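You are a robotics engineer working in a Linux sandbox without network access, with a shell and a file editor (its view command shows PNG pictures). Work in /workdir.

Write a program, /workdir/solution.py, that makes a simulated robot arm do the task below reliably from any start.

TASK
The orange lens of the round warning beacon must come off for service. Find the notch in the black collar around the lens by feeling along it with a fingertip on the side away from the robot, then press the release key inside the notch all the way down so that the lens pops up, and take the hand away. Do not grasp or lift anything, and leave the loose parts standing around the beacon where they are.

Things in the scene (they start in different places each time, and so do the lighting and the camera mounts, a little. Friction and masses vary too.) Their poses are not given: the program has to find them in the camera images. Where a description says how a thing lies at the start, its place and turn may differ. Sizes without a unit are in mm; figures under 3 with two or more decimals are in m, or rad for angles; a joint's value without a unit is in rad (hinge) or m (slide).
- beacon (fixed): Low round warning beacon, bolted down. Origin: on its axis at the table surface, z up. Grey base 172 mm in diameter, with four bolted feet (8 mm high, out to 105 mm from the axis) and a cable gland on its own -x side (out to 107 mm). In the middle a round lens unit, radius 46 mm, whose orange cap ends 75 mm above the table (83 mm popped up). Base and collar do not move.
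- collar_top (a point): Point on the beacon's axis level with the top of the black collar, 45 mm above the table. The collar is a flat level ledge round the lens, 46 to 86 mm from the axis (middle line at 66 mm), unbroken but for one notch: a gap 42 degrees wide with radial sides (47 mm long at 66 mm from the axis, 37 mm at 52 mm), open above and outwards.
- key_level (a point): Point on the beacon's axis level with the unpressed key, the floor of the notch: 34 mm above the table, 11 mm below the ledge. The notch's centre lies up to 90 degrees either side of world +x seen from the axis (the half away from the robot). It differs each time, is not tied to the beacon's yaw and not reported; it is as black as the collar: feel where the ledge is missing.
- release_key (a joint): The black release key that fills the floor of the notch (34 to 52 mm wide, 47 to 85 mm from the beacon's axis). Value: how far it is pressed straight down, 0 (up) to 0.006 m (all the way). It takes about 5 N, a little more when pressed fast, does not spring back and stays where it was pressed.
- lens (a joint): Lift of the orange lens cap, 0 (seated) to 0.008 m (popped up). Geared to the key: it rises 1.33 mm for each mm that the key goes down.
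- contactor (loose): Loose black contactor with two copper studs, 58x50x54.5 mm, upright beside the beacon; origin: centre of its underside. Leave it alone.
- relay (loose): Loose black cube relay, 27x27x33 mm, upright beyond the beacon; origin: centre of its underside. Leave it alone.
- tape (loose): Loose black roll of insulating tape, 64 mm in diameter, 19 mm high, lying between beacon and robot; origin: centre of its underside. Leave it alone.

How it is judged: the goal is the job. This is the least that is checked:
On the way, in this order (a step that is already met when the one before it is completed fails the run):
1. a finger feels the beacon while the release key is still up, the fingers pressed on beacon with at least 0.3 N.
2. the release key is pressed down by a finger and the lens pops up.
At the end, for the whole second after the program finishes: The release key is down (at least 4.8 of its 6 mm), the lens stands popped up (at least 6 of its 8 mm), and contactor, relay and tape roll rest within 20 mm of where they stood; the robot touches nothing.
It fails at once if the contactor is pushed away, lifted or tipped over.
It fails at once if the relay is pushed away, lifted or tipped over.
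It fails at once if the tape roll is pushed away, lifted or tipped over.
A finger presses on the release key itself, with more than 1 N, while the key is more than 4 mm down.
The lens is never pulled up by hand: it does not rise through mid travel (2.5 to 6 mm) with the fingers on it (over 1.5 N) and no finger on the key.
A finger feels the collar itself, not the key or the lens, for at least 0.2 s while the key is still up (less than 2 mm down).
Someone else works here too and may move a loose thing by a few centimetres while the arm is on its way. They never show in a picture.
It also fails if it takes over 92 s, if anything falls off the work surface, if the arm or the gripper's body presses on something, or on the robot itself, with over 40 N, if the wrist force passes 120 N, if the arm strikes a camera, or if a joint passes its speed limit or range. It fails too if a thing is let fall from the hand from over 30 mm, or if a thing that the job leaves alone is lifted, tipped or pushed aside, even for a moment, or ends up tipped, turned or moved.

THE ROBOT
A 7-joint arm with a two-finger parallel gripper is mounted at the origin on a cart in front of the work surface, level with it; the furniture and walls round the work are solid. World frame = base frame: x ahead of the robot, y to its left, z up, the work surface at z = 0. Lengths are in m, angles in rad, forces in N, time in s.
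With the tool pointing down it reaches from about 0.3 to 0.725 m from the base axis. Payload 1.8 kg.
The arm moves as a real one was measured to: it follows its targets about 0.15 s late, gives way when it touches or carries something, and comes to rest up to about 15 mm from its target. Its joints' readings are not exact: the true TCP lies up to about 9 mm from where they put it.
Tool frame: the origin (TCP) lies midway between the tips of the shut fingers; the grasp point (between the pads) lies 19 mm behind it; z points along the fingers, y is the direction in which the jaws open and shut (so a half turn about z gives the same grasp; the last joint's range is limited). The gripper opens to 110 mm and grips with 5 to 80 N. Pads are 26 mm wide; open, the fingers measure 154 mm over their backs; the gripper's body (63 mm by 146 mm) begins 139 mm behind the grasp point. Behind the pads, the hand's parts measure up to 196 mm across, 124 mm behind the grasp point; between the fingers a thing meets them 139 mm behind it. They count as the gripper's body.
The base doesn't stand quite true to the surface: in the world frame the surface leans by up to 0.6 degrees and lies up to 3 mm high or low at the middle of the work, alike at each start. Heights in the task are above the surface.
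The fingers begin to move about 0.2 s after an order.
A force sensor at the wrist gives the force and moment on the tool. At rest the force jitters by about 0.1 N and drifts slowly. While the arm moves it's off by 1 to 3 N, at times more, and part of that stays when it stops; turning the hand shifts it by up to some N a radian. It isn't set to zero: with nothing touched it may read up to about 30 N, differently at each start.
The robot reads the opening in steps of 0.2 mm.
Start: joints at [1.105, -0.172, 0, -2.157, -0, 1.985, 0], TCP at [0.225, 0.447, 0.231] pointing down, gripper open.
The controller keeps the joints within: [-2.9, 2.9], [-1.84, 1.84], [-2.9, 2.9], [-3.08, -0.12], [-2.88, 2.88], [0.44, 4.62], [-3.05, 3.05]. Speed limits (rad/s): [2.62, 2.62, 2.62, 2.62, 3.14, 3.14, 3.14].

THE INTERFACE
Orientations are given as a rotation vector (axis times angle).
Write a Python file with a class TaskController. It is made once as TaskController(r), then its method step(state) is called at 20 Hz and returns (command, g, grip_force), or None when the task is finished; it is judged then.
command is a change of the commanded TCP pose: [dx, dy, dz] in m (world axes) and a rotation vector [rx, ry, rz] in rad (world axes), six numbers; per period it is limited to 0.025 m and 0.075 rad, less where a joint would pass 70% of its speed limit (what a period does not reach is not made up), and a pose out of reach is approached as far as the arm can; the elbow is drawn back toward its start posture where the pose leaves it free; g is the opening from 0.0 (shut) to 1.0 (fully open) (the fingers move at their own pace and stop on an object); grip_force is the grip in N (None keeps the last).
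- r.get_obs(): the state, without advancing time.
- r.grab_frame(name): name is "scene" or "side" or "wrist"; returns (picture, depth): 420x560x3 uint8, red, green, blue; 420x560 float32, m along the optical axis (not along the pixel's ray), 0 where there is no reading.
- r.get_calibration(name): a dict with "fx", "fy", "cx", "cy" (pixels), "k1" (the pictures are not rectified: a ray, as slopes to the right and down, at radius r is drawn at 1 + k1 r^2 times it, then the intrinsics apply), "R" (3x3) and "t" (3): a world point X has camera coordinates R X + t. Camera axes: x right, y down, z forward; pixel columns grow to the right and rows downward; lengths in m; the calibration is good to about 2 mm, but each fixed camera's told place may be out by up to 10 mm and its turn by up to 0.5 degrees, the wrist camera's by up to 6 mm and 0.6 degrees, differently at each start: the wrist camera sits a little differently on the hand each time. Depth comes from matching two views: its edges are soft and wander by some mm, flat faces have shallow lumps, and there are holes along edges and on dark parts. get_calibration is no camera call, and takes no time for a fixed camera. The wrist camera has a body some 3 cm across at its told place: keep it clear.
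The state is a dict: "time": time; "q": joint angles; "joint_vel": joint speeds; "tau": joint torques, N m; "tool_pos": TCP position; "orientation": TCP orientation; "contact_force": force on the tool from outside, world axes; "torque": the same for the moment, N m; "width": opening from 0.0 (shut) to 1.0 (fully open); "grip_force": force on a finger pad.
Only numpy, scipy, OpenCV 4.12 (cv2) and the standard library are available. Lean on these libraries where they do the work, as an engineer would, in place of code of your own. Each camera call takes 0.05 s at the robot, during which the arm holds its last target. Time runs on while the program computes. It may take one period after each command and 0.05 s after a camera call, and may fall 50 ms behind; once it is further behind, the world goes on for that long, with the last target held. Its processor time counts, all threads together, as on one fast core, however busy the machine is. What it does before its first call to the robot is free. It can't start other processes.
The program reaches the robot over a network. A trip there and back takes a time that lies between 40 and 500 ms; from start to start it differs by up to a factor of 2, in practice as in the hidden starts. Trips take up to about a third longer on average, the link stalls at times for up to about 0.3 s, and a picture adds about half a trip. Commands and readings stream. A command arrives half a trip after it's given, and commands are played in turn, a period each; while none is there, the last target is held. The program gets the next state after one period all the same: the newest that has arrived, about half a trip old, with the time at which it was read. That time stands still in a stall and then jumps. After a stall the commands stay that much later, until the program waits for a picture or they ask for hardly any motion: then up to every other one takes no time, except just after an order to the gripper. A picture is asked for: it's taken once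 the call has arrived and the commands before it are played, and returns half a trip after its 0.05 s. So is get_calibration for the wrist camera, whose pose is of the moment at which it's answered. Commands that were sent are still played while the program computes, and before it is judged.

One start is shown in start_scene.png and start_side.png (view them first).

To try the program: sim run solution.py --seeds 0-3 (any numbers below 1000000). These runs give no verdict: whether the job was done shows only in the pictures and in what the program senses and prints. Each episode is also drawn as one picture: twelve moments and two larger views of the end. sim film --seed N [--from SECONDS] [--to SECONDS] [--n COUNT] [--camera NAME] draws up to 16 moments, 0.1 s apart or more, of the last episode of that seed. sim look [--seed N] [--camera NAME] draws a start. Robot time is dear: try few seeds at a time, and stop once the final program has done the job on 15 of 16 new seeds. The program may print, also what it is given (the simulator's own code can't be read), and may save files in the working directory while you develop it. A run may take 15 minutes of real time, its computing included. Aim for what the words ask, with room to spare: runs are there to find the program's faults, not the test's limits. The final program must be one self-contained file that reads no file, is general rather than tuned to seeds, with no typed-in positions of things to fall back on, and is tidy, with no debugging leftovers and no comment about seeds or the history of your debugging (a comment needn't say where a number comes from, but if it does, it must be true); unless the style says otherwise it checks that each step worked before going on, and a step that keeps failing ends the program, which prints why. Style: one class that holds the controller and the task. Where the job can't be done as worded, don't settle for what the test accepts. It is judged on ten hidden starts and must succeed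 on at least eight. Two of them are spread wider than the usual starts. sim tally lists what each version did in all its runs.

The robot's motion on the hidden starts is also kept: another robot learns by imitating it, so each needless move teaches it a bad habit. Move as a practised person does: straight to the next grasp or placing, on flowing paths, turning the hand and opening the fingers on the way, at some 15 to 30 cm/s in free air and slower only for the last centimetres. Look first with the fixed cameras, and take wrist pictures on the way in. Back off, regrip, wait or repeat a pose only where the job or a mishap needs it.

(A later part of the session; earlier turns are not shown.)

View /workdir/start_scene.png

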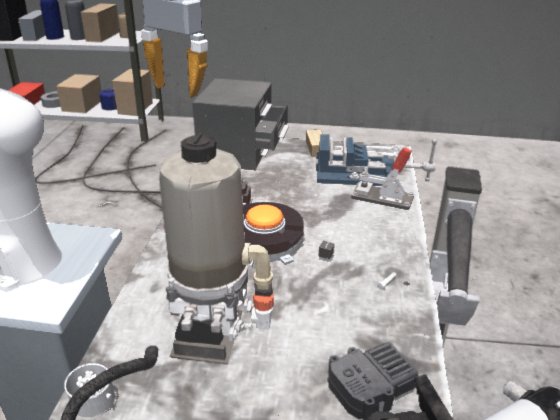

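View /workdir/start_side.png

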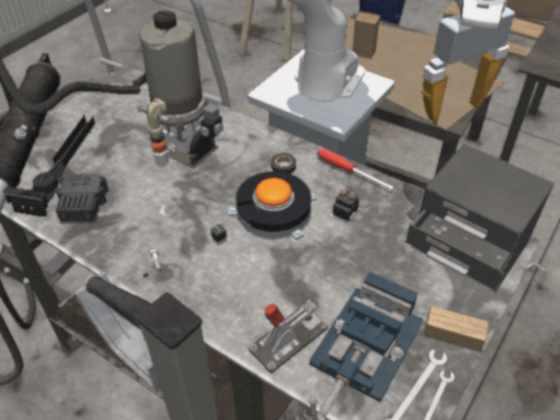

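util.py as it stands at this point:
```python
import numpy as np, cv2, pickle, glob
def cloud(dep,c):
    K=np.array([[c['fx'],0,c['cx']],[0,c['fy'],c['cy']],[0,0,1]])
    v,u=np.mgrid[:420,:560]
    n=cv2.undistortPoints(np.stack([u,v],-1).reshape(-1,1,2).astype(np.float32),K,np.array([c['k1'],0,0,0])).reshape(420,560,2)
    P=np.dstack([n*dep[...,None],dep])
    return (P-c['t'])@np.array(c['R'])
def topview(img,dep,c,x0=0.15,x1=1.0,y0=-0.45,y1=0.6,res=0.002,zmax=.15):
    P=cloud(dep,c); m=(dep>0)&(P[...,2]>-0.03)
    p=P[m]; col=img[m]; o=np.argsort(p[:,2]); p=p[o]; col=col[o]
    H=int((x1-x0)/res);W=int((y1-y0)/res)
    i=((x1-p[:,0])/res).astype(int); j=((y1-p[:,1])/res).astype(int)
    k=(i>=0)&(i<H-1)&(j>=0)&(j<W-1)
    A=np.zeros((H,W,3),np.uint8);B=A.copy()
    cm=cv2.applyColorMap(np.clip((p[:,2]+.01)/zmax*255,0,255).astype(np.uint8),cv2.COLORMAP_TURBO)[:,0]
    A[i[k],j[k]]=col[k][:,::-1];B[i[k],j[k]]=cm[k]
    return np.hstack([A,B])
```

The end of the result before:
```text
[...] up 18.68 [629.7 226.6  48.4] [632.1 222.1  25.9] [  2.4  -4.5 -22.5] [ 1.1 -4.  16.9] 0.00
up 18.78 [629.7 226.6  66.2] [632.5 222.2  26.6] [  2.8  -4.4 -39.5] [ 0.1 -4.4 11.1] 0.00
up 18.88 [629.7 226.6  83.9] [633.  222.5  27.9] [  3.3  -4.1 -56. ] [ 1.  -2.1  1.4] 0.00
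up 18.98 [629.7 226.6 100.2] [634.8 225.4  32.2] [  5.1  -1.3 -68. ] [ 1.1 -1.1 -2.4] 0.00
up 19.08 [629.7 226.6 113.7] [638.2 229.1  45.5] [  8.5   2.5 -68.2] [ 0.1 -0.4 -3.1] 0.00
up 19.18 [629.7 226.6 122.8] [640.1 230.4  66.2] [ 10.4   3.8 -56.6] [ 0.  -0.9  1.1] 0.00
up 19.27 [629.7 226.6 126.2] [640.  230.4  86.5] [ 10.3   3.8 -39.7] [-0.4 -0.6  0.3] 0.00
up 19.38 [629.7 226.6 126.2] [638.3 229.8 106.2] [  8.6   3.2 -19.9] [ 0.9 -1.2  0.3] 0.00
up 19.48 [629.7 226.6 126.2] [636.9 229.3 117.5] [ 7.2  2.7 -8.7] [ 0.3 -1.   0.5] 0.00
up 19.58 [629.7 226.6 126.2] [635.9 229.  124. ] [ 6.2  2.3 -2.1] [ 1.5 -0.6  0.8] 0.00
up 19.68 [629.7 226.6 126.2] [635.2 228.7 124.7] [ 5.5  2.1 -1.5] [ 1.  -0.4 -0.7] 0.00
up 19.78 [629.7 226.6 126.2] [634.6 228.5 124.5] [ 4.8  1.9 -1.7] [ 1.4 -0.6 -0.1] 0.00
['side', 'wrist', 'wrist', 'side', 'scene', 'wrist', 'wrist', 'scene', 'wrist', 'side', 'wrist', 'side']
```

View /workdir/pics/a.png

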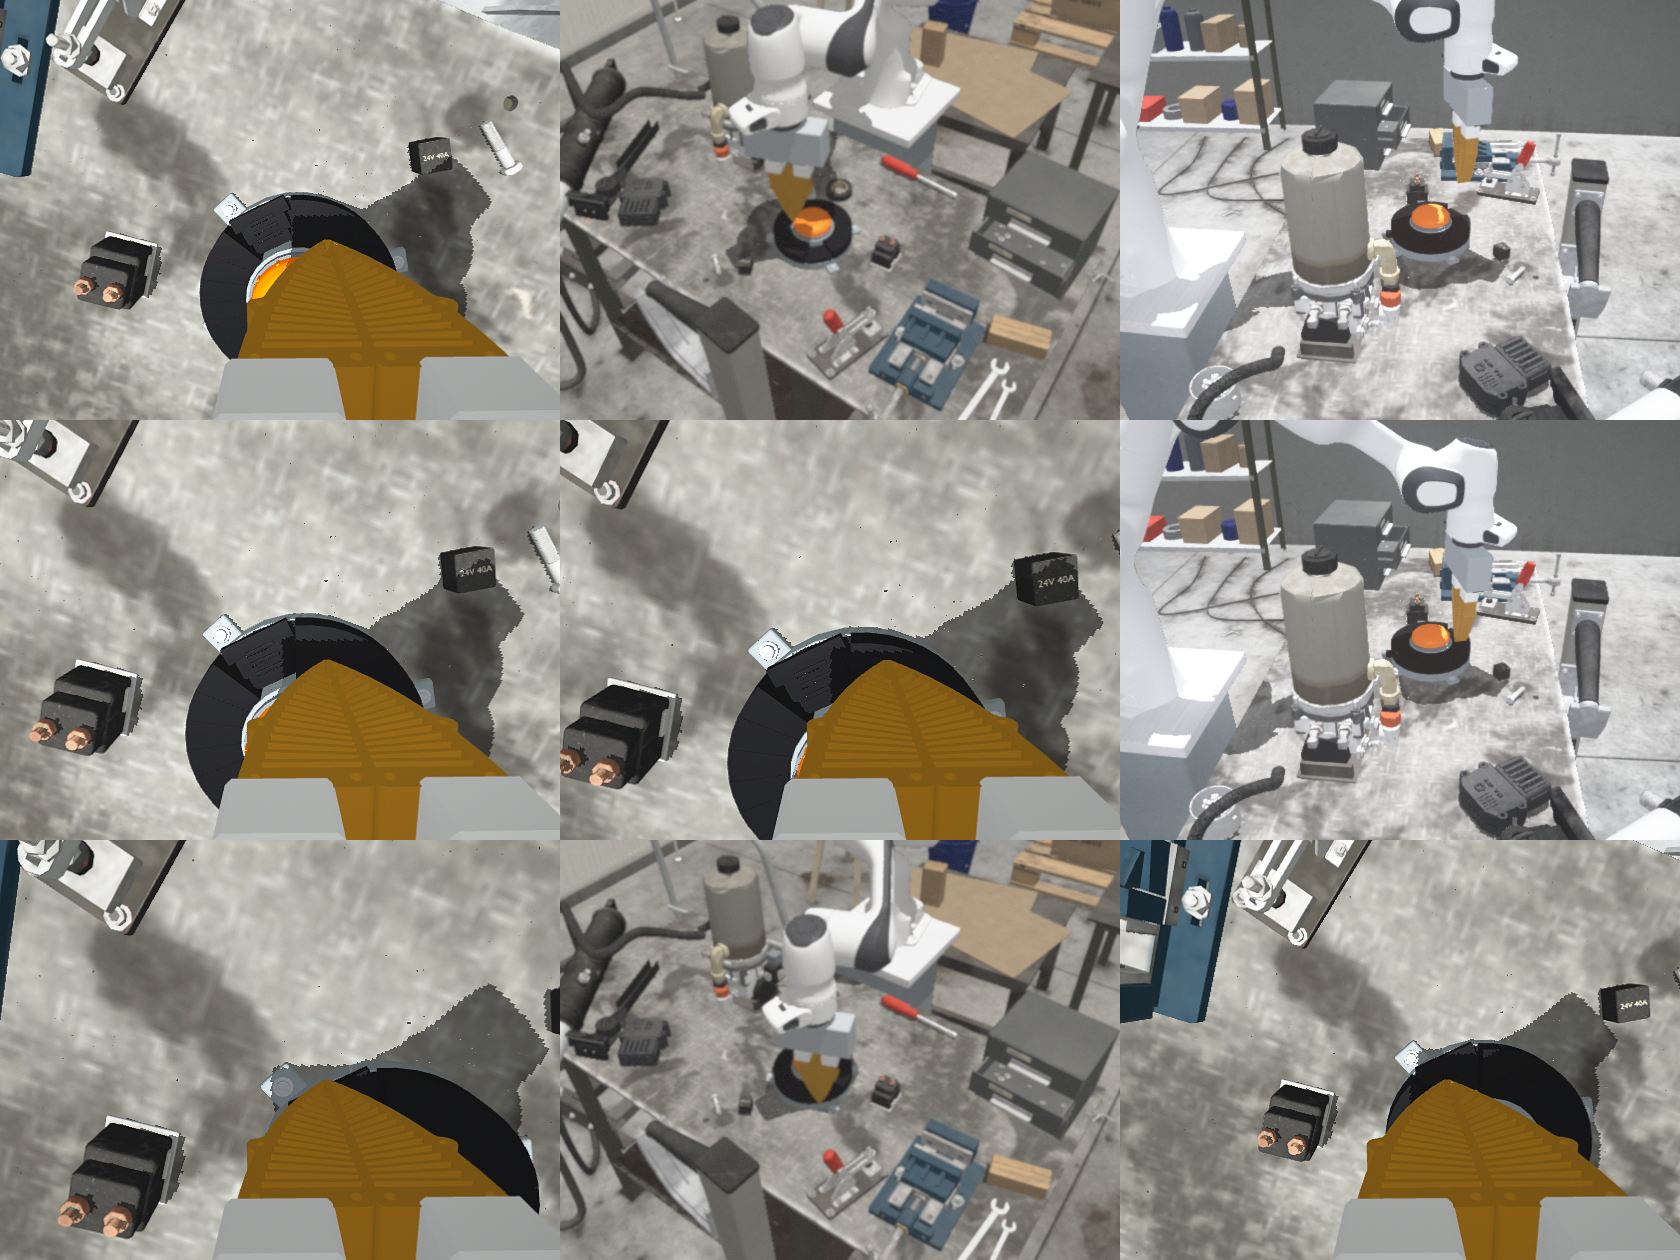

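```bash
cd /workdir; cat > an1.py <<'E'
from util import *
from scipy.spatial.transform import Rotation as Rot
np.set_printoptions(precision=1,suppress=True,linewidth=200)
log,fr=pickle.load(open('data/p1.pkl','rb'))
ims=[]
for i in (1,2,5,10,11,4):
    n,img,dep,c,o=fr[i]; P=cloud(dep,c)
    z=cv2.applyColorMap(np.clip((P[...,2]+.01)/.1*255,0,255).astype(np.uint8),cv2.COLORMAP_TURBO); z[dep==0]=0
    ims.append(z if i!=11 else img[...,::-1])
    if n=='wrist':
        R=Rot.from_rotvec(o['orientation']).as_matrix(); T=(P-o['tool_pos'])@R
        print(i,'cam in tool',(-np.array(c['R']).T@c['t']-o['tool_pos'])@R*1e3, 'min depth',dep[dep>0].min(), 'tilt',R[:,2]*57.3)
        h=cv2.cvtColor(img,cv2.COLOR_RGB2HSV)
        m=(h[...,1]>150)&(dep>0)&(T[...,2]<.01)
        for z0 in np.arange(.005,-.08,-.005):
            k=m&(abs(T[...,2]-z0)<.0025)
            if k.sum()>3: print('%.0f'%(z0*1e3),k.sum(),np.percentile(T[k][:,0],[2,50,98])*1e3,np.percentile(T[k][:,1],[1,50,99])*1e3)
cv2.imwrite('pics/a.png',np.vstack([np.hstack(ims[:3]),np.hstack(ims[3:])]))
cr=[cv2.resize(fr[2][1][200:300,270:390,::-1],None,fx=5,fy=5,interpolation=0),cv2.resize(fr[4][1][110:210,290:410,::-1],None,fx=5,fy=5,interpolation=cv2.INTER_CUBIC),cv2.resize(fr[3][1][150:250,180:300,::-1],None,fx=5,fy=5,interpolation=cv2.INTER_CUBIC)]
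cv2.imwrite('pics/b.png',np.hstack(cr))
for f in ['21398','47448','69282','53343','64110','1163']:
    d=pickle.load(open('data/p0_%s.pkl'%f,'rb')); img,dep,c=d['wrist']; o=d['st']
    h=cv2.cvtColor(img,cv2.COLOR_RGB2HSV); m=(h[...,1]>150)&(h[...,0]>12)&(h[...,0]<28)
    N,l,s,ce=cv2.connectedComponentsWithStats(m.astype(np.uint8))
    R=Rot.from_rotvec(o['orientation']).as_matrix(); T=(cloud(dep,c)-o['tool_pos'])@R
    for i in np.argsort(-s[1:,4])[:2]+1:
        v,u=np.nonzero(l==i); k=v==v.min(); uu=u[k].mean()
        ray=np.array([(uu-c['cx'])/c['fx'],(v.min()-.5-c['cy'])/c['fy'],1])@np.array(c['R'])@R; e=(-np.array(c['R']).T@c['t']-o['tool_pos'])@R
        k=(l==i)&(dep>0)&(T[...,2]>-.05)&(T[...,2]<-.015)
        print(f,uu,v.min(),(e-ray*e[2]/ray[2])*1e3,np.median(h[l==i],0), np.percentile(T[k][:,0],80)*1e3)
E
python3 an1.py
```

View /workdir/pics/a.png

View /workdir/pics/b.png

```text
1 cam in tool [  76.1  -25.1 -222.6] min depth 0.08716096 tilt [ -0.   -0.1 -57.3]
5 26 [-30.2   0.9   6.2] [-91.2  59.5  88. ]
0 28 [-45.   -0.4   7.6] [-92.3  59.2  99.6]
-5 87 [-24.4  -1.7   8.8] [-79.1  55.4  72.2]
-10 224 [-20.9   0.9   9.4] [-73.7  55.2  69.8]
-15 293 [-18.5   2.2   9.4] [-76.9  55.3  76.3]
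-20 404 [-16.3   5.8   9.4] [-69.3  55.4  77.6]
-25 407 [-17.4   5.1   9.6] [-72.9  55.7  72.5]
-30 460 [-16.2   5.6   9.5] [-72.8  55.7  75.9]
-35 561 [-19.1   6.5   9.7] [-80.9  55.9  80.5]
-40 572 [-16.    6.4   9.7] [-75.6  55.7  79.2]
-45 613 [-16.3   7.    9.9] [-75.7  55.7  87.3]
-50 746 [-14.3   7.3   9.8] [-80.8  55.7  82.2]
-55 786 [-15.1   7.4   9.9] [-85.9  55.7  83.3]
-60 892 [-14.2   7.6  10. ] [-83.6  55.8  87.2]
-65 1045 [-15.2   7.9  10. ] [-91.9  55.9  84.1]
-70 1146 [-14.3   8.3  10. ] [-84.6  55.9  84.3]
-75 1329 [-14.6   8.3   9.9] [-86.   55.9  85.7]
2 cam in tool [  76.2  -24.9 -222.6] min depth 0.08705017 tilt [  0.9   0.5 -57.3]
5 12 [-18.6   0.5   6.8] [-31.2   4.9  33.5]
0 15 [-6.1  7.4  8.9] [-19.3   0.7  25.7]
-5 29 [-4.1  8.1  9.9] [-18.3   0.   25.9]
-10 93 [-9.5  8.7 10. ] [-26.    0.3  42.3]
-15 83 [ 0.2  9.1 10. ] [-20.4   0.2  18.4]
-20 166 [5.5 8.8 9.9] [-11.7   2.2  22.5]
-25 152 [ 6.   8.9 10. ] [-20.   -1.3  21.2]
-30 202 [ 4.4  8.9 10.1] [-23.8  -0.2  18.1]
-35 289 [ 4.1  8.9 10.1] [-19.9   1.1  33.6]
-40 281 [ 0.9  9.  10. ] [-33.2   0.9  22.9]
-45 360 [ 3.2  9.  10. ] [-26.4   0.5  35.8]
-50 401 [ 6.8  9.1 10. ] [-24.8  -0.   30.6]
-55 496 [ 7.1  9.1 10.1] [-27.2   0.6  31.2]
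-60 523 [ 3.4  9.2 10.1] [-31.6   0.8  36.3]
-65 628 [ 7.7  9.3 10.1] [-28.6  -0.1  33. ]
-70 757 [ 7.4  9.3 10.1] [-31.4   1.4  34.8]
-75 840 [ 6.1  9.2 10.1] [-37.9  -0.1  39. ]
5 cam in tool [  76.2  -25.1 -222.5] min depth 0.08690534 tilt [ -1.1   0.2 -57.3]
5 8 [-29.7   0.9   6.1] [-40.6   2.8  17.9]
0 27 [-40.    6.3   8.6] [-46.7   0.8  26.8]
-5 33 [-5.9  7.7  9.5] [-17.5   2.6  33.5]
-10 99 [-44.3   8.3   9.5] [-47.6  -0.5  35.2]
-15 87 [-3.9  8.9  9.7] [-35.9   1.4  23.7]
-20 162 [-3.1  8.5  9.7] [-34.3   3.   25.4]
-25 182 [-0.6  8.7  9.8] [-29.1   0.2  29.2]
-30 192 [4.1 8.9 9.9] [-23.   -0.1  24.7]
-35 293 [ 6.6  8.8 10. ] [-20.1   0.8  19.6]
-40 311 [2.  8.8 9.8] [-27.1   1.2  28.6]
-45 348 [5.2 8.8 9.8] [-24.4   1.1  33.6]
-50 418 [6.  8.8 9.9] [-23.7   1.4  43.6]
-55 471 [6.9 8.9 9.9] [-30.1  -0.1  29.5]
-60 521 [6.  9.  9.8] [-30.4   1.1  33.1]
-65 612 [4.9 9.1 9.9] [-32.7  -0.3  34.3]
-70 781 [ 7.4  9.1 10. ] [-31.1   1.   33.9]
-75 845 [ 5.3  9.1 10.1] [-37.8   0.1  39.6]
10 cam in tool [  76.1  -25.1 -222.6] min depth 0.08706914 tilt [  0.7   0.5 -57.3]
5 6 [4.1 5.9 7. ] [-0.3  5.2  9.4]
0 13 [-2.3  6.9  7.5] [-5.1  2.4 27.7]
-5 21 [-4.9  8.5  9.6] [-4.3  0.9 32.8]
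-10 88 [1.  8.6 9.8] [-11.    0.3  23.3]
-15 75 [5.3 9.  9.8] [-14.3   0.2  16.7]
-20 184 [3.1 8.4 9.7] [-14.    4.1  25.2]
-25 156 [3.1 8.7 9.8] [-21.6  -0.9  14.6]
-30 185 [6.3 8.7 9.8] [-18.9   0.8  20.2]
-35 279 [6.3 8.7 9.8] [-18.7   3.1  27.3]
-40 290 [4.9 8.8 9.7] [-22.    0.5  35.4]
-45 365 [1.  8.8 9.8] [-29.7   0.5  27.5]
-50 412 [ 4.4  8.9 10. ] [-30.4   0.5  33.6]
-55 506 [ 3.2  9.  10. ] [-26.5   1.2  45. ]
-60 507 [ 7.4  9.  10. ] [-27.3   0.   31.2]
-65 621 [ 7.6  9.1 10. ] [-28.2   0.5  36.5]
-70 760 [ 7.3  9.1 10. ] [-30.2   0.5  37.5]
-75 855 [ 4.6  9.1 10. ] [-38.9   1.8  37.5]
21398 230.5 240 [  8.5 -56.3   0. ] [ 19. 217. 122.] 9.075376995493592
21398 422.5 239 [ 8.9 57.8  0. ] [ 19. 215. 106.] 8.575382260260477
47448 222.0 238 [  9.7 -61.3   0. ] [ 18. 222. 124.] 9.564565146413043
47448 413.5 238 [ 9.6 52.4  0. ] [ 17. 207. 119.] 9.83274114066084
69282 231.0 240 [  8.5 -56.    0. ] [ 19. 225. 155.] 8.266841278691363
69282 422.0 241 [ 7.7 57.6  0. ] [ 18. 221. 106.] 7.1248700228530275
53343 227.0 235 [ 11.6 -58.3   0. ] [ 19. 215. 127.] 12.436304562162983
53343 420.5 234 [12.  56.3  0. ] [ 19. 214. 121.] 11.891367754291455
64110 417.5 229 [15.1 54.3  0. ] [ 18. 211.  88.] 13.607181922037698
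64110 229.5 230 [ 14.6 -56.7   0. ] [ 18. 211. 109.] 13.389450255570274
1163 231.5 225 [ 17.7 -55.5   0. ] [ 19. 220. 103.] 17.063386066775873
1163 422.0 226 [16.9 56.8  0. ] [ 18. 216.  83.] 15.75573130969193
```

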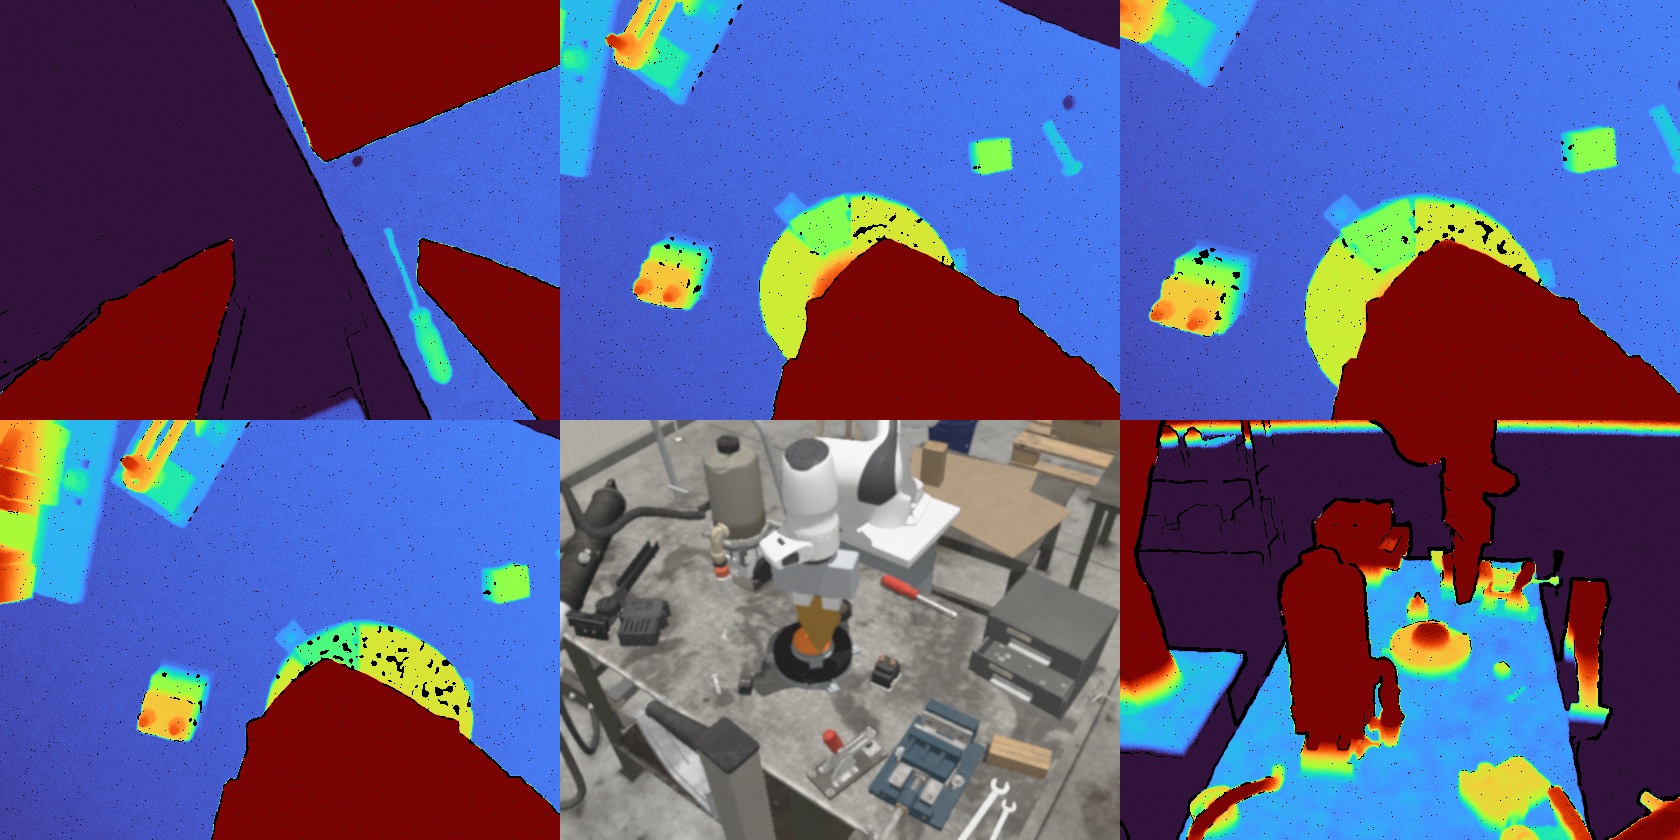

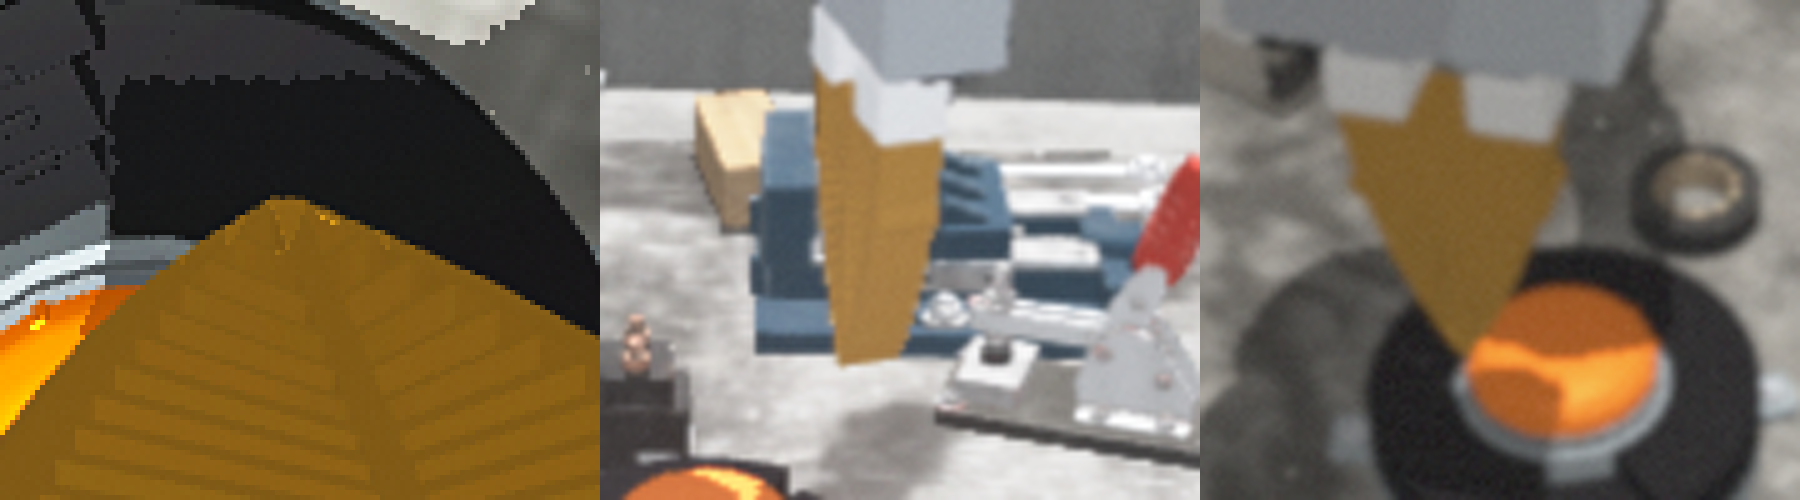

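```bash
cd /workdir; cat > solution.py <<'E'
"""Release the lens of a warning beacon: feel along its collar for the notch, press the key in it.

The cameras locate the beacon and choose a stretch of unbroken ledge that leads toward the notch.
The shut fingertips land there and slide along the collar until they sink in; the key is pressed
half a notch beyond the edge that was felt.  Bearings are angles about the beacon's axis from +x.
"""
from collections import deque

import cv2
import numpy as np
from scipy.interpolate import BPoly
from scipy.optimize import least_squares
from scipy.spatial.transform import Rotation, Slerp
from scipy.special import expit

# Beacon
COLLAR_RADIUS = 0.086
LEDGE_BAND = (0.054, 0.079)         # radii of the ledge, clear of its blurred edges
LEDGE_HEIGHT = 0.045
LENS_HEIGHT = 0.075
NOTCH_DEPTH = 0.011
NOTCH_HALF = np.radians(21)
NOTCH_RANGE = np.radians(90)
KEY_TRAVEL = 0.006

# Robot
PERIOD = 0.05
LAG_STEPS = 7                       # from giving a command to reading its effect
TIP_HALF_WIDTH = 0.013              # the shut fingers end in a chisel edge along tool x
TIP_HALF_THICKNESS = 0.003
ARM_STIFFNESS = 860.0               # vertical, N/m
GRIP_FORCE = 40.0
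UP = np.array([0.0, 0.0, 1.0])

# Plan
TRACK_RADIUS = 0.069                # of the fingertip's path along the ledge
LEAD_IN = np.radians(48)            # from the landing to where the notch is expected
LOOK_HEIGHT = 0.115
SLOW_HEIGHT = 0.060
CLEAR_HEIGHT = 0.165
TRAVEL_SPEED = 0.28
APPROACH_SPEED = 0.10
TOUCH_SPEED = 0.025
SLIDE_SPEED = 0.030
ACCELERATION = 0.6
TURN_SPEED = 1.1
FEEL_FORCE = 4.0
PRESS_FORCE = 10.0
JAM_FORCE = 20.0
ATTEMPTS = 3


class TaskController:
    """The task is a generator of commands; a step that did not work raises RuntimeError."""

    def __init__(self, r):
        self.robot = r
        self.state = r.get_obs()
        self.fresh = True                           # False while the link stalls
        self.target = np.array(self.state["tool_pos"])
        self.commanded = self.target.copy()
        self.trim = np.zeros(3)                     # added to the target to cancel the arm's offset
        self.past_targets = deque([self.target], maxlen=LAG_STEPS)
        self.past_states = deque([self.state], maxlen=14)
        tool_x = Rotation.from_rotvec(self.state["orientation"]).apply([1.0, 0.0, 0.0])
        self.yaw = self.start_yaw = np.arctan2(tool_x[1], tool_x[0])
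        self.force_zero = np.array(self.state["contact_force"])
        self.wrist_camera = None                    # calibration in the tool frame
        self.centre = None                          # beacon's axis (x, y)
        self.expected_notch = None                  # bearing suggested by the depth pictures
        self.seated_lens = None                     # (camera, axis, lens height) as first seen
        self.task = self.run()

    def step(self, state):
        self.fresh = state["time"] > self.state["time"]
        self.state = state
        if self.fresh:
            self.past_states.append(state)
        return next(self.task, None)

    # ------------------------------------------------------------------ task

    def run(self):
        if not any(self.find_beacon(camera) for camera in ("side", "scene") * ATTEMPTS):
            print("Giving up: neither fixed camera shows the beacon.")
            return
        self.read_wrist_mount()
        for attempt in range(1, ATTEMPTS + 1):
            try:
                yield from self.release_lens()
                print("The key is down and the lens is up.")
                return
            except RuntimeError as fault:
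                print(f"Attempt {attempt} failed: {fault}.")
                if self.target[2] < LOOK_HEIGHT - 0.005:
                    yield from self.withdraw()
        print(f"Giving up after {ATTEMPTS} attempts.")

    def release_lens(self):
        direction = self.slide_direction()
        yield from self.fly_to(self.expected_notch - direction * LEAD_IN)
        self.look_with_wrist()
        landing = self.expected_notch - direction * LEAD_IN
        ledge_z = yield from self.touch_ledge(landing)
        notch, ledge_z = yield from self.feel_for_notch(landing, direction, ledge_z)
        yield from self.press_key(notch, ledge_z)
        yield from self.withdraw()
        self.check_lens()

    def slide_direction(self):
        """+1 (anticlockwise) or -1: whichever lands nearer the hand, on the beacon's far half."""
        landings = {way: self.expected_notch - way * LEAD_IN for way in (1, -1)}
        allowed = [way for way in landings if abs(landings[way]) < np.radians(75)]
        return min(allowed, key=lambda way: np.linalg.norm(
            self.on_track(landings[way], LOOK_HEIGHT) - self.target))

    def fly_to(self, bearing):
        """Arc to above the ledge, shutting the fingers and turning their edge to suit the notch."""
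        goal = self.on_track(bearing, LOOK_HEIGHT)
        yield from self.glide([goal + 0.07 * UP, goal + 0.05 * UP, goal], TRAVEL_SPEED,
                              end_speed=TOUCH_SPEED, yaw=self.radial_yaw(self.expected_notch))

    def touch_ledge(self, bearing):
        """Come down until the ledge stops the fingertip; returns the height at which it did."""
        goal = self.on_track(bearing, SLOW_HEIGHT)
        for command in self.glide([goal + 0.04 * UP, goal + 0.03 * UP, goal], APPROACH_SPEED,
                                  start_speed=TOUCH_SPEED, end_speed=TOUCH_SPEED):
            yield command
            self.adapt_trim()
        while self.target[2] > LEDGE_HEIGHT - 0.030:
            yield from self.creep(self.target - TOUCH_SPEED * PERIOD * UP)
            self.adapt_trim()
            forces = np.array([state["contact_force"] for state in self.past_states])
            self.force_zero = np.median(forces[:-3], axis=0)
            before, now = self.past_states[-2], self.state
            sinking = (before["tool_pos"][2] - now["tool_pos"][2]) / (now["time"] - before["time"])
            if forces[-2:, 2].min() - self.force_zero[2] > 2.0 and sinking < 0.4 * TOUCH_SPEED:
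                if now["tool_pos"][2] > SLOW_HEIGHT:
                    raise RuntimeError("the fingertip met something above the ledge")
                return now["tool_pos"][2]
        raise RuntimeError("the fingertip did not meet the ledge")

    def feel_for_notch(self, bearing, direction, ledge_z):
        """Slide along the ledge with a light force until the fingertip sinks in.

        Returns the bearing of the notch's centre and the height of the ledge beside it.
        """
        z = ledge_z - FEEL_FORCE / ARM_STIFFNESS
        last_on_ledge = bearing
        ledge_heights = deque([ledge_z] * 3, maxlen=20)
        for way in (direction, -direction):
            while way * bearing < NOTCH_RANGE + NOTCH_HALF:
                tip, force = self.state["tool_pos"], self.force()
                ledge_z = np.median(ledge_heights)
                bearing_load = force[2] > 0.3 * FEEL_FORCE
                if tip[2] < ledge_z - 0.003:
                    return self.notch_beyond(last_on_ledge, way), ledge_z
                if np.linalg.norm(force) > JAM_FORCE:
                    raise RuntimeError("the fingertip caught on something while sliding")
                if tip[2] > ledge_z - 0.001:
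                    last_on_ledge = self.bearing_of(tip)
                    if bearing_load:
                        ledge_heights.append(tip[2])
                z += 0.06 * (force[2] - FEEL_FORCE) / ARM_STIFFNESS
                if not bearing_load:
                    z -= 0.4 * TOUCH_SPEED * PERIOD
                bearing += way * SLIDE_SPEED * PERIOD / TRACK_RADIUS
                yield from self.creep(self.on_track(bearing, z))
                self.adapt_trim(radial_only=True)
        raise RuntimeError("no notch was felt on the far half of the collar")

    def notch_beyond(self, drop_bearing, way):
        """Notch centre, given where the trailing corner of the fingertip left the ledge."""
        trailing = TIP_HALF_THICKNESS + TIP_HALF_WIDTH * abs(np.sin(self.yaw - drop_bearing))
        return drop_bearing + way * (NOTCH_HALF - trailing / TRACK_RADIUS)

    def press_key(self, notch, ledge_z):
        """Sink into the middle of the notch and push down until the key is hard on its stop."""
        stop_z = ledge_z - NOTCH_DEPTH - KEY_TRAVEL
        while self.state["tool_pos"][2] > stop_z + 0.001 or self.force()[2] < PRESS_FORCE:
            if np.linalg.norm(self.force()) > JAM_FORCE:
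                raise RuntimeError("the fingertip jammed before the key was down")
            if self.state["tool_pos"][2] < stop_z - 0.008 or self.target[2] < stop_z - 0.045:
                raise RuntimeError("the fingertip did not meet the key's stop")
            aside = self.on_track(notch, self.target[2]) - self.target
            aside /= max(1.0, np.linalg.norm(aside) / (SLIDE_SPEED * PERIOD))
            turn = np.clip(np.arctan(np.tan(notch - self.yaw)), -0.02, 0.02)
            yield from self.creep(self.target + aside - TOUCH_SPEED * PERIOD * UP, turn)

    def withdraw(self):
        """Rise straight out of the notch, then draw back toward the robot, clear of the lens."""
        above = np.append(self.target[:2], CLEAR_HEIGHT)
        back = -0.06 * np.append(above[:2], 0.0) / np.linalg.norm(above[:2])
        for command in self.glide([above - 0.05 * UP, above - 0.03 * UP, above + back],
                                  TRAVEL_SPEED):
            yield command
            self.trim *= 0.7

    def check_lens(self):
        camera, centre, seated = self.seated_lens
        for _ in range(ATTEMPTS):
            _, depth = self.robot.grab_frame(camera)
            points = self.unproject(depth, depth > 0, self.robot.get_calibration(camera))
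            if self.lens_height(points, centre) - seated > 0.005:
                return
        raise RuntimeError("the lens is not seen popped up")

    # ---------------------------------------------------------------- motion

    def command(self, target, turn=0.0):
        """The command that moves the target to a position and turns the hand about the vertical."""
        self.target = target
        self.past_targets.append(target)
        self.yaw += turn
        shift = target + self.trim - self.commanded
        self.commanded += shift
        return np.r_[shift, 0.0, 0.0, turn], 0.0, GRIP_FORCE

    def creep(self, target, turn=0.0):
        """One small step near contact; stands still afterwards until a new reading has come."""
        yield self.command(target, turn)
        while not self.fresh:
            yield self.command(target)

    def glide(self, control_points, speed, start_speed=0.0, end_speed=0.0, yaw=None):
        """Follow the Bezier curve that starts at the present target, turning the hand on the way."""
        curve = BPoly(np.array([self.target, *control_points])[:, None], [0.0, 1.0])
        path = curve(np.linspace(0.0, 1.0, 200))
        pieces = np.linalg.norm(np.diff(path, axis=0), axis=1)
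        along = np.r_[0.0, np.cumsum(pieces)]
        speeds = np.sqrt(np.minimum(start_speed ** 2 + 2 * ACCELERATION * along,
                                    end_speed ** 2 + 2 * ACCELERATION * (along[-1] - along)))
        speeds = np.minimum(speeds, speed)
        times = np.r_[0.0, np.cumsum(2 * pieces / (speeds[:-1] + speeds[1:]))]
        first_yaw = self.yaw
        turn = 0.0 if yaw is None else yaw - first_yaw
        steps = int(np.ceil(max(times[-1], 1.5 * abs(turn) / TURN_SPEED) / PERIOD))
        for share in np.arange(1, steps + 1) / steps:
            position = np.array([np.interp(share * times[-1], times, axis) for axis in path.T])
            eased = share * share * (3 - 2 * share)
            yield self.command(position, first_yaw + eased * turn - self.yaw)

    def adapt_trim(self, radial_only=False):
        """Integrate away the horizontal offset that joint friction leaves between target and tip."""
        error = (self.past_targets[0] - self.state["tool_pos"])[:2]
        if radial_only:
            outward = self.state["tool_pos"][:2] - self.centre
            error = outward * (TRACK_RADIUS / np.linalg.norm(outward) - 1.0)
        self.trim[:2] = np.clip(self.trim[:2] + 0.07 * error, -0.015, 0.015)

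    def force(self):
        return self.state["contact_force"] - self.force_zero

    def on_track(self, bearing, z):
        return np.append(self.centre + TRACK_RADIUS * np.array([np.cos(bearing), np.sin(bearing)]), z)

    def bearing_of(self, position):
        return np.arctan2(position[1] - self.centre[1], position[0] - self.centre[0])

    def radial_yaw(self, bearing):
        """Of the two yaws that lay the fingertips' edge along a bearing, the one nearer the start."""
        return self.start_yaw + np.arctan(np.tan(bearing - self.start_yaw))

    # ------------------------------------------------------------ perception

    def find_beacon(self, camera):
        """Look for an orange cap at lens height with a ledge all round it; True if there is one."""
        picture, depth = self.robot.grab_frame(camera)
        calibration = self.robot.get_calibration(camera)
        points = self.unproject(depth, depth > 0, calibration)
        cap_like = self.orange(picture) & (depth > 0)
        cap_like[depth > 0] &= abs(points[:, 2] - LENS_HEIGHT) < 0.045
        _, labels, stats, _ = cv2.connectedComponentsWithStats(cap_like.astype(np.uint8))
        areas = stats[1:, cv2.CC_STAT_AREA]
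        for label in 1 + np.argsort(-areas)[:np.count_nonzero(areas > 150)]:
            cap = self.unproject(depth, labels == label, calibration)
            top = np.percentile(cap[:, 2], 90)
            centre = np.percentile(cap[cap[:, 2] > top - 0.012, :2], [3, 97], axis=0).mean(axis=0)
            ledge = self.ring(points, centre, *LEDGE_BAND)
            level = abs(top - ledge[:, 2] - (LENS_HEIGHT - LEDGE_HEIGHT)) < 0.009
            if level.sum() < max(200, 0.5 * len(ledge)):
                continue
            notch = self.guess_notch(ledge, centre)
            if notch is not None:
                self.centre, self.expected_notch = centre, notch
                self.seated_lens = (camera, centre, self.lens_height(points, centre))
                return True
        return False

    def read_wrist_mount(self):
        """Express the wrist camera's calibration in the tool frame, while the arm is at rest."""
        told = self.robot.get_calibration("wrist")
        tool = Rotation.from_rotvec(self.state["orientation"]).as_matrix()
        self.wrist_camera = dict(told, R=told["R"] @ tool,
                                 t=told["t"] + told["R"] @ self.state["tool_pos"])

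    def look_with_wrist(self):
        """Measure the beacon's axis against the fingertips, both seen in one wrist picture."""
        points = self.ring(self.wrist_points(), self.centre, 0.0, 0.19)
        points[:, 2] -= self.table_level(points)
        rim = self.ring(points, self.centre, COLLAR_RADIUS - 0.04, COLLAR_RADIUS + 0.04)
        raised = rim[:, 2] > LEDGE_HEIGHT / 2
        if raised.sum() < 200:
            raise RuntimeError("the wrist camera does not see the collar")

        def misfit(centre, blur):
            inside = COLLAR_RADIUS - np.hypot(*(rim[:, :2] - centre).T)
            return expit(inside / blur) - raised

        centre = self.centre
        for blur in (0.005, 0.001):
            centre = least_squares(misfit, centre, args=(blur,), x_scale=0.01, ftol=1e-4).x
        if np.mean(abs(misfit(centre, 0.001)) > 0.5) > 0.15:
            raise RuntimeError("the collar's rim does not fit the wrist picture")
        self.centre = centre
        notch = self.guess_notch(self.ring(points, centre, *LEDGE_BAND), centre)
        if notch is not None:
            self.expected_notch = notch

    def wrist_points(self):
        """World points seen by the wrist camera, the hand left out."""
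        before = self.state
        picture, depth = self.robot.grab_frame("wrist")
        after = self.robot.get_obs()
        self.past_targets.extend([self.target] * LAG_STEPS)

        fingertip_depth = self.wrist_camera["t"][2]
        hand = ((depth > 0) & (depth < fingertip_depth + 0.012)).astype(np.uint8)
        hand = cv2.dilate(hand, np.ones((13, 13), np.uint8)) > 0
        wanted = np.zeros_like(hand)
        wanted[::2, ::2] = True
        points = self.unproject(depth, wanted & ~hand & (depth > 0), self.wrist_camera)
        points -= self.mount_error(depth, hand & self.orange(picture))

        share = 0.75        # of the arm's motion between the two readings precedes the picture
        turn = Slerp([0, 1], Rotation.from_rotvec([before["orientation"], after["orientation"]]))
        position = (1 - share) * before["tool_pos"] + share * after["tool_pos"]
        return points @ turn(share).as_matrix().T + position

    def mount_error(self, depth, fingers):
        """How far the wrist camera misplaces the flat side of the shut fingers, in the tool frame."""
        points = self.unproject(depth, fingers & (depth > 0), self.wrist_camera)
        points = points[(points[:, 2] > -0.07) & (points[:, 2] < -0.02)]
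        if len(points) < 200:
            raise RuntimeError("the wrist camera does not see the fingers")
        side_x = np.median(points[:, 0])
        side = points[abs(points[:, 0] - side_x) < 0.003]
        return np.array([side_x - TIP_HALF_WIDTH, np.median(side[:, 1]), 0.0])

    def table_level(self, points):
        """Height of the table under each point, from a plane through its surface round the beacon."""
        around = self.ring(points, self.centre, 0.125, np.inf)
        if len(around) < 200:
            raise RuntimeError("the wrist camera does not see the table")
        design = np.c_[around[:, :2], np.ones(len(around))]
        plane = np.array([0.0, 0.0, np.percentile(around[:, 2], 40)])
        for tolerance in (0.008, 0.003):
            flat = abs(design @ plane - around[:, 2]) < tolerance
            plane = np.linalg.lstsq(design[flat], around[flat, 2], rcond=None)[0]
        return points[:, :2] @ plane[:2] + plane[2]

    @staticmethod
    def guess_notch(ledge, centre):
        """Bearing of the notch-wide stretch of ledge that looks lowest; None if none looks low."""
        bearings = np.arctan2(ledge[:, 1] - centre[1], ledge[:, 0] - centre[0])
        low = np.clip((np.percentile(ledge[:, 2], 65) - ledge[:, 2]) / NOTCH_DEPTH, 0.0, 1.0) - 0.5
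        candidates = np.linspace(-NOTCH_RANGE, NOTCH_RANGE, 181)
        scores = (abs(bearings - candidates[:, None]) < NOTCH_HALF) @ low
        return candidates[scores > 0.95 * scores.max()].mean() if scores.max() > 5.0 else None

    def lens_height(self, points, centre):
        """Height of the middle of the lens above the ledge; NaN if either is hidden."""
        points = points[points[:, 2] < LOOK_HEIGHT]
        cap, ledge = self.ring(points, centre, 0.0, 0.022), self.ring(points, centre, *LEDGE_BAND)
        if min(len(cap), len(ledge)) < 30:
            return np.nan
        return np.median(cap[:, 2]) - np.median(ledge[:, 2])

    @staticmethod
    def orange(picture):
        """Mask of the colour that the lens and the fingers share."""
        return cv2.inRange(cv2.cvtColor(picture, cv2.COLOR_RGB2HSV), (7, 110, 50), (32, 255, 255)) > 0

    @staticmethod
    def ring(points, centre, inner, outer):
        squared = (points[:, 0] - centre[0]) ** 2 + (points[:, 1] - centre[1]) ** 2
        return points[(squared >= inner ** 2) & (squared < outer ** 2)]

    @staticmethod
    def unproject(depth, mask, calibration):
        """Points of the masked pixels, in the frame that the calibration refers to."""
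        rows, columns = np.nonzero(mask)
        x = (columns - calibration["cx"]) / calibration["fx"]
        y = (rows - calibration["cy"]) / calibration["fy"]
        bend = calibration["k1"] * (x * x + y * y)
        stretch = 1.0 + bend / (1.0 + bend) ** 2
        z = depth[mask]
        return (np.c_[x * z / stretch, y * z / stretch, z] - calibration["t"]) @ calibration["R"]
E
cat > devtail.py <<'E'

import pickle
_Base = TaskController
class _Rec:
    def __init__(s, r): s.r=r; s.fr=[]
    def get_obs(s): return s.r.get_obs()
    def get_calibration(s,n): return s.r.get_calibration(n)
    def grab_frame(s,n):
        b=s.r.get_obs(); a=s.r.grab_frame(n); s.fr.append((n,*a,None if n=='wrist' else s.r.get_calibration(n),b,s.r.get_obs())); return a
class TaskController(_Base):
    def __init__(s,r):
        s.log=[]; s.info={}; super().__init__(_Rec(r))
    def step(s,st):
        o=super().step(st)
        g=s.task; names=[]
        while g is not None and g.gi_frame is not None: names.append(g.__name__); g=g.gi_yieldfrom
        s.log.append((names[2] if len(names)>2 else 'end',st,s.target.copy(),s.trim.copy(),s.force().copy(),s.yaw))
        if o is None:
            fn='data/r_%d.pkl'%(int(s.robot.fr[0][1].sum())%100000); print(fn)
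            pickle.dump((s.log,s.robot.fr,s.info,s.wrist_camera),open(fn,'wb'))
        return o
    def look_with_wrist(s):
        c,n=s.centre,s.expected_notch; super().look_with_wrist(); s.info.update(c0=c,n0=n,c=s.centre,n=s.expected_notch)
        print('centre',s.centre.round(3),'shift',((s.centre-c)*1e3).round(1),'notch side %.1f wrist %.1f'%(np.degrees(n),np.degrees(s.expected_notch)))
    def mount_error(s,*a):
        e=super().mount_error(*a); print('mount',(e*1e3).round(1)); return e
    def press_key(s,n,z):
        yield from super().press_key(n,z)
        p=s.state['tool_pos']
        print('felt %.1f pressed at %.1f r %.1f ledge %.1f depth %.1f'%(np.degrees(n),np.degrees(s.bearing_of(p)),1e3*np.linalg.norm(p[:2]-s.centre),z*1e3,(z-p[2])*1e3),s.force().round(1))
    def lens_height(s,*a):
        h=super().lens_height(*a); print('lens %.1f'%(h*1e3)); return h
E
cat > off.py <<'E'
from util import *
import time, solution as S
class R:
    def __init__(s,d): s.d=d
    def get_obs(s): return s.d['st']
    def grab_frame(s,n): return s.d[n][:2]
    def get_calibration(s,n): return s.d[n][2]
for f in ['21398','47448','69282','53343','64110','1163']:
    d=pickle.load(open('data/p0_%s.pkl'%f,'rb'))
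    for cam in ('side','scene'):
        c=S.TaskController(R(d)); t=time.process_time(); ok=c.find_beacon(cam); t=time.process_time()-t
        print(f,cam,ok and (c.centre.round(4),round(np.degrees(c.expected_notch),1),round(c.seated_lens[2],4)),'%.3f'%t)
log,fr=pickle.load(open('data/p1.pkl','rb'))
dt=np.diff([l[1]['time'] for l in log]); print('stale',(dt==0).sum(),len(dt))
for i in (2,10):
  for off in ([0,0],[.02,.015],[-.02,.02],[-.02,-.02]):
    n,img,dep,cal,o=fr[i]; c=S.TaskController(R({'st':o,'wrist':(img,dep,cal)})); c.read_wrist_mount(); c.centre=np.array([.5786,.178])+off
    t=time.process_time(); c.look_with_wrist(); print(i,c.centre.round(4),np.degrees(c.expected_notch),time.process_time()-t)
E
OPENBLAS_NUM_THREADS=1 python3 off.py
```

```text
21398 side (array([0.577 , 0.1773]), np.float64(50.0), np.float64(0.032)) 0.048
21398 scene (array([0.5762, 0.1612]), np.float64(-80.7), np.float64(0.0296)) 0.023
47448 side (array([0.4677, 0.238 ]), np.float64(0.0), np.float64(0.0311)) 0.022
47448 scene (array([0.4684, 0.2308]), np.float64(-69.0), np.float64(0.0336)) 0.023
69282 side (array([0.5448, 0.3058]), np.float64(22.0), np.float64(0.0303)) 0.024
69282 scene (array([0.5256, 0.2984]), np.float64(24.5), np.float64(0.0318)) 0.020
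53343 side (array([0.5274, 0.1317]), np.float64(-87.0), np.float64(0.0299)) 0.022
53343 scene (array([0.5263, 0.1204]), np.float64(-80.5), np.float64(0.0308)) 0.023
64110 side (array([0.4945, 0.2539]), np.float64(16.0), np.float64(0.0323)) 0.025
64110 scene (array([0.4825, 0.2512]), np.float64(21.5), np.float64(0.0293)) 0.024
1163 side (array([0.5249, 0.196 ]), np.float64(-85.0), np.float64(0.0304)) 0.020
1163 scene (array([0.5214, 0.1881]), np.float64(-82.0), np.float64(0.0312)) 0.018
stale 2 325
2 [0.5827 0.1629] 46.5 0.019673982000000034
2 [0.5827 0.1629] 46.5 0.018314880000000033
2 [0.5827 0.1629] 46.5 0.017707209
2 [0.5827 0.1629] 46.5 0.016538538000000047
10 [0.5841 0.1615] 47.5 0.01653970700000007
10 [0.5841 0.1615] 47.5 0.02010685500000009
10 [0.5839 0.1618] 47.5 0.016137448000000054
10 [0.5841 0.1615] 47.5 0.016263518000000032
```

```bash
cd /workdir; cat solution.py devtail.py > dev.py; sim run dev.py --seeds 1-3
cat > show.py <<'E'
from util import *
import sys
np.set_printoptions(precision=1,suppress=True,linewidth=200)
log,fr,info,wc=pickle.load(open(sys.argv[1],'rb')); c=info['c']
pol=lambda p:'r%5.1f a%6.1f z%6.1f'%(1e3*np.linalg.norm(p[:2]-c),np.degrees(np.arctan2(*(p[:2]-c)[::-1])),p[2]*1e3)
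k=int(sys.argv[2]) if len(sys.argv)>2 else 2
for i,(ph,st,t,tr,f,y) in enumerate(log):
    if i%k==0: print('%-15s %.2f'%(ph,st['time']),pol(t),'|',pol(st['tool_pos']),tr[:2]*1e3,f)
print([(f[0],round(f[4]['time'],3),round(f[5]['time'],3),(f[5]['tool_pos']-f[4]['tool_pos'])*1e3) for f in fr])
E
```

```text
seed 1: ran (9.67 s)
  peaks (forces smoothed over 0.04 s; joint_speed as a share of its limit): {'wrist_N': 14.91, 'joint_speed': 0.24}
  printed:
    lens 31.1
    mount [-3.3 -4.9  0. ]
    centre [0.472 0.235] shift [ 4.8 -3.4] notch side 0.0 wrist -0.5
    felt -0.5 pressed at 3.5 r 67.6 ledge 44.5 depth 18.1 [-2.2 -0.8 11.4]
    lens 39.6
    The key is down and the lens is up.
    data/r_47448.pkl
seed 2: ran (9.99 s)
  peaks (forces smoothed over 0.04 s; joint_speed as a share of its limit): {'wrist_N': 14.52, 'joint_speed': 0.24}
  printed:
    lens 30.3
    mount [-5.3  0.3  0. ]
    centre [0.536 0.293] shift [ -8.8 -12.4] notch side 22.0 wrist 20.5
    felt 20.4 pressed at 20.6 r 66.5 ledge 44.0 depth 17.8 [-1.6 -1.7 12. ]
    lens 37.8
    The key is down and the lens is up.
    data/r_69282.pkl
seed 3: ran (11.2 s)
  peaks (forces smoothed over 0.04 s; joint_speed as a share of its limit): {'wrist_N': 16.73, 'joint_speed': 0.28}
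  printed:
    lens 29.9
    mount [-0.6 -0.8  0. ]
    centre [0.53  0.124] shift [ 2.3 -7.2] notch side -87.0 wrist -83.0
    felt -83.3 pressed at -83.0 r 65.4 ledge 45.2 depth 17.9 [-2.9 -0.7 13.1]
    lens 37.4
    The key is down and the lens is up.
    data/r_53343.pkl
seed 1 drawn, picture: /workdir/pics/film_10_1.png
seed 2 drawn, picture: /workdir/pics/film_10_2.png
seed 3 drawn, picture: /workdir/pics/film_10_3.png
3 run
```

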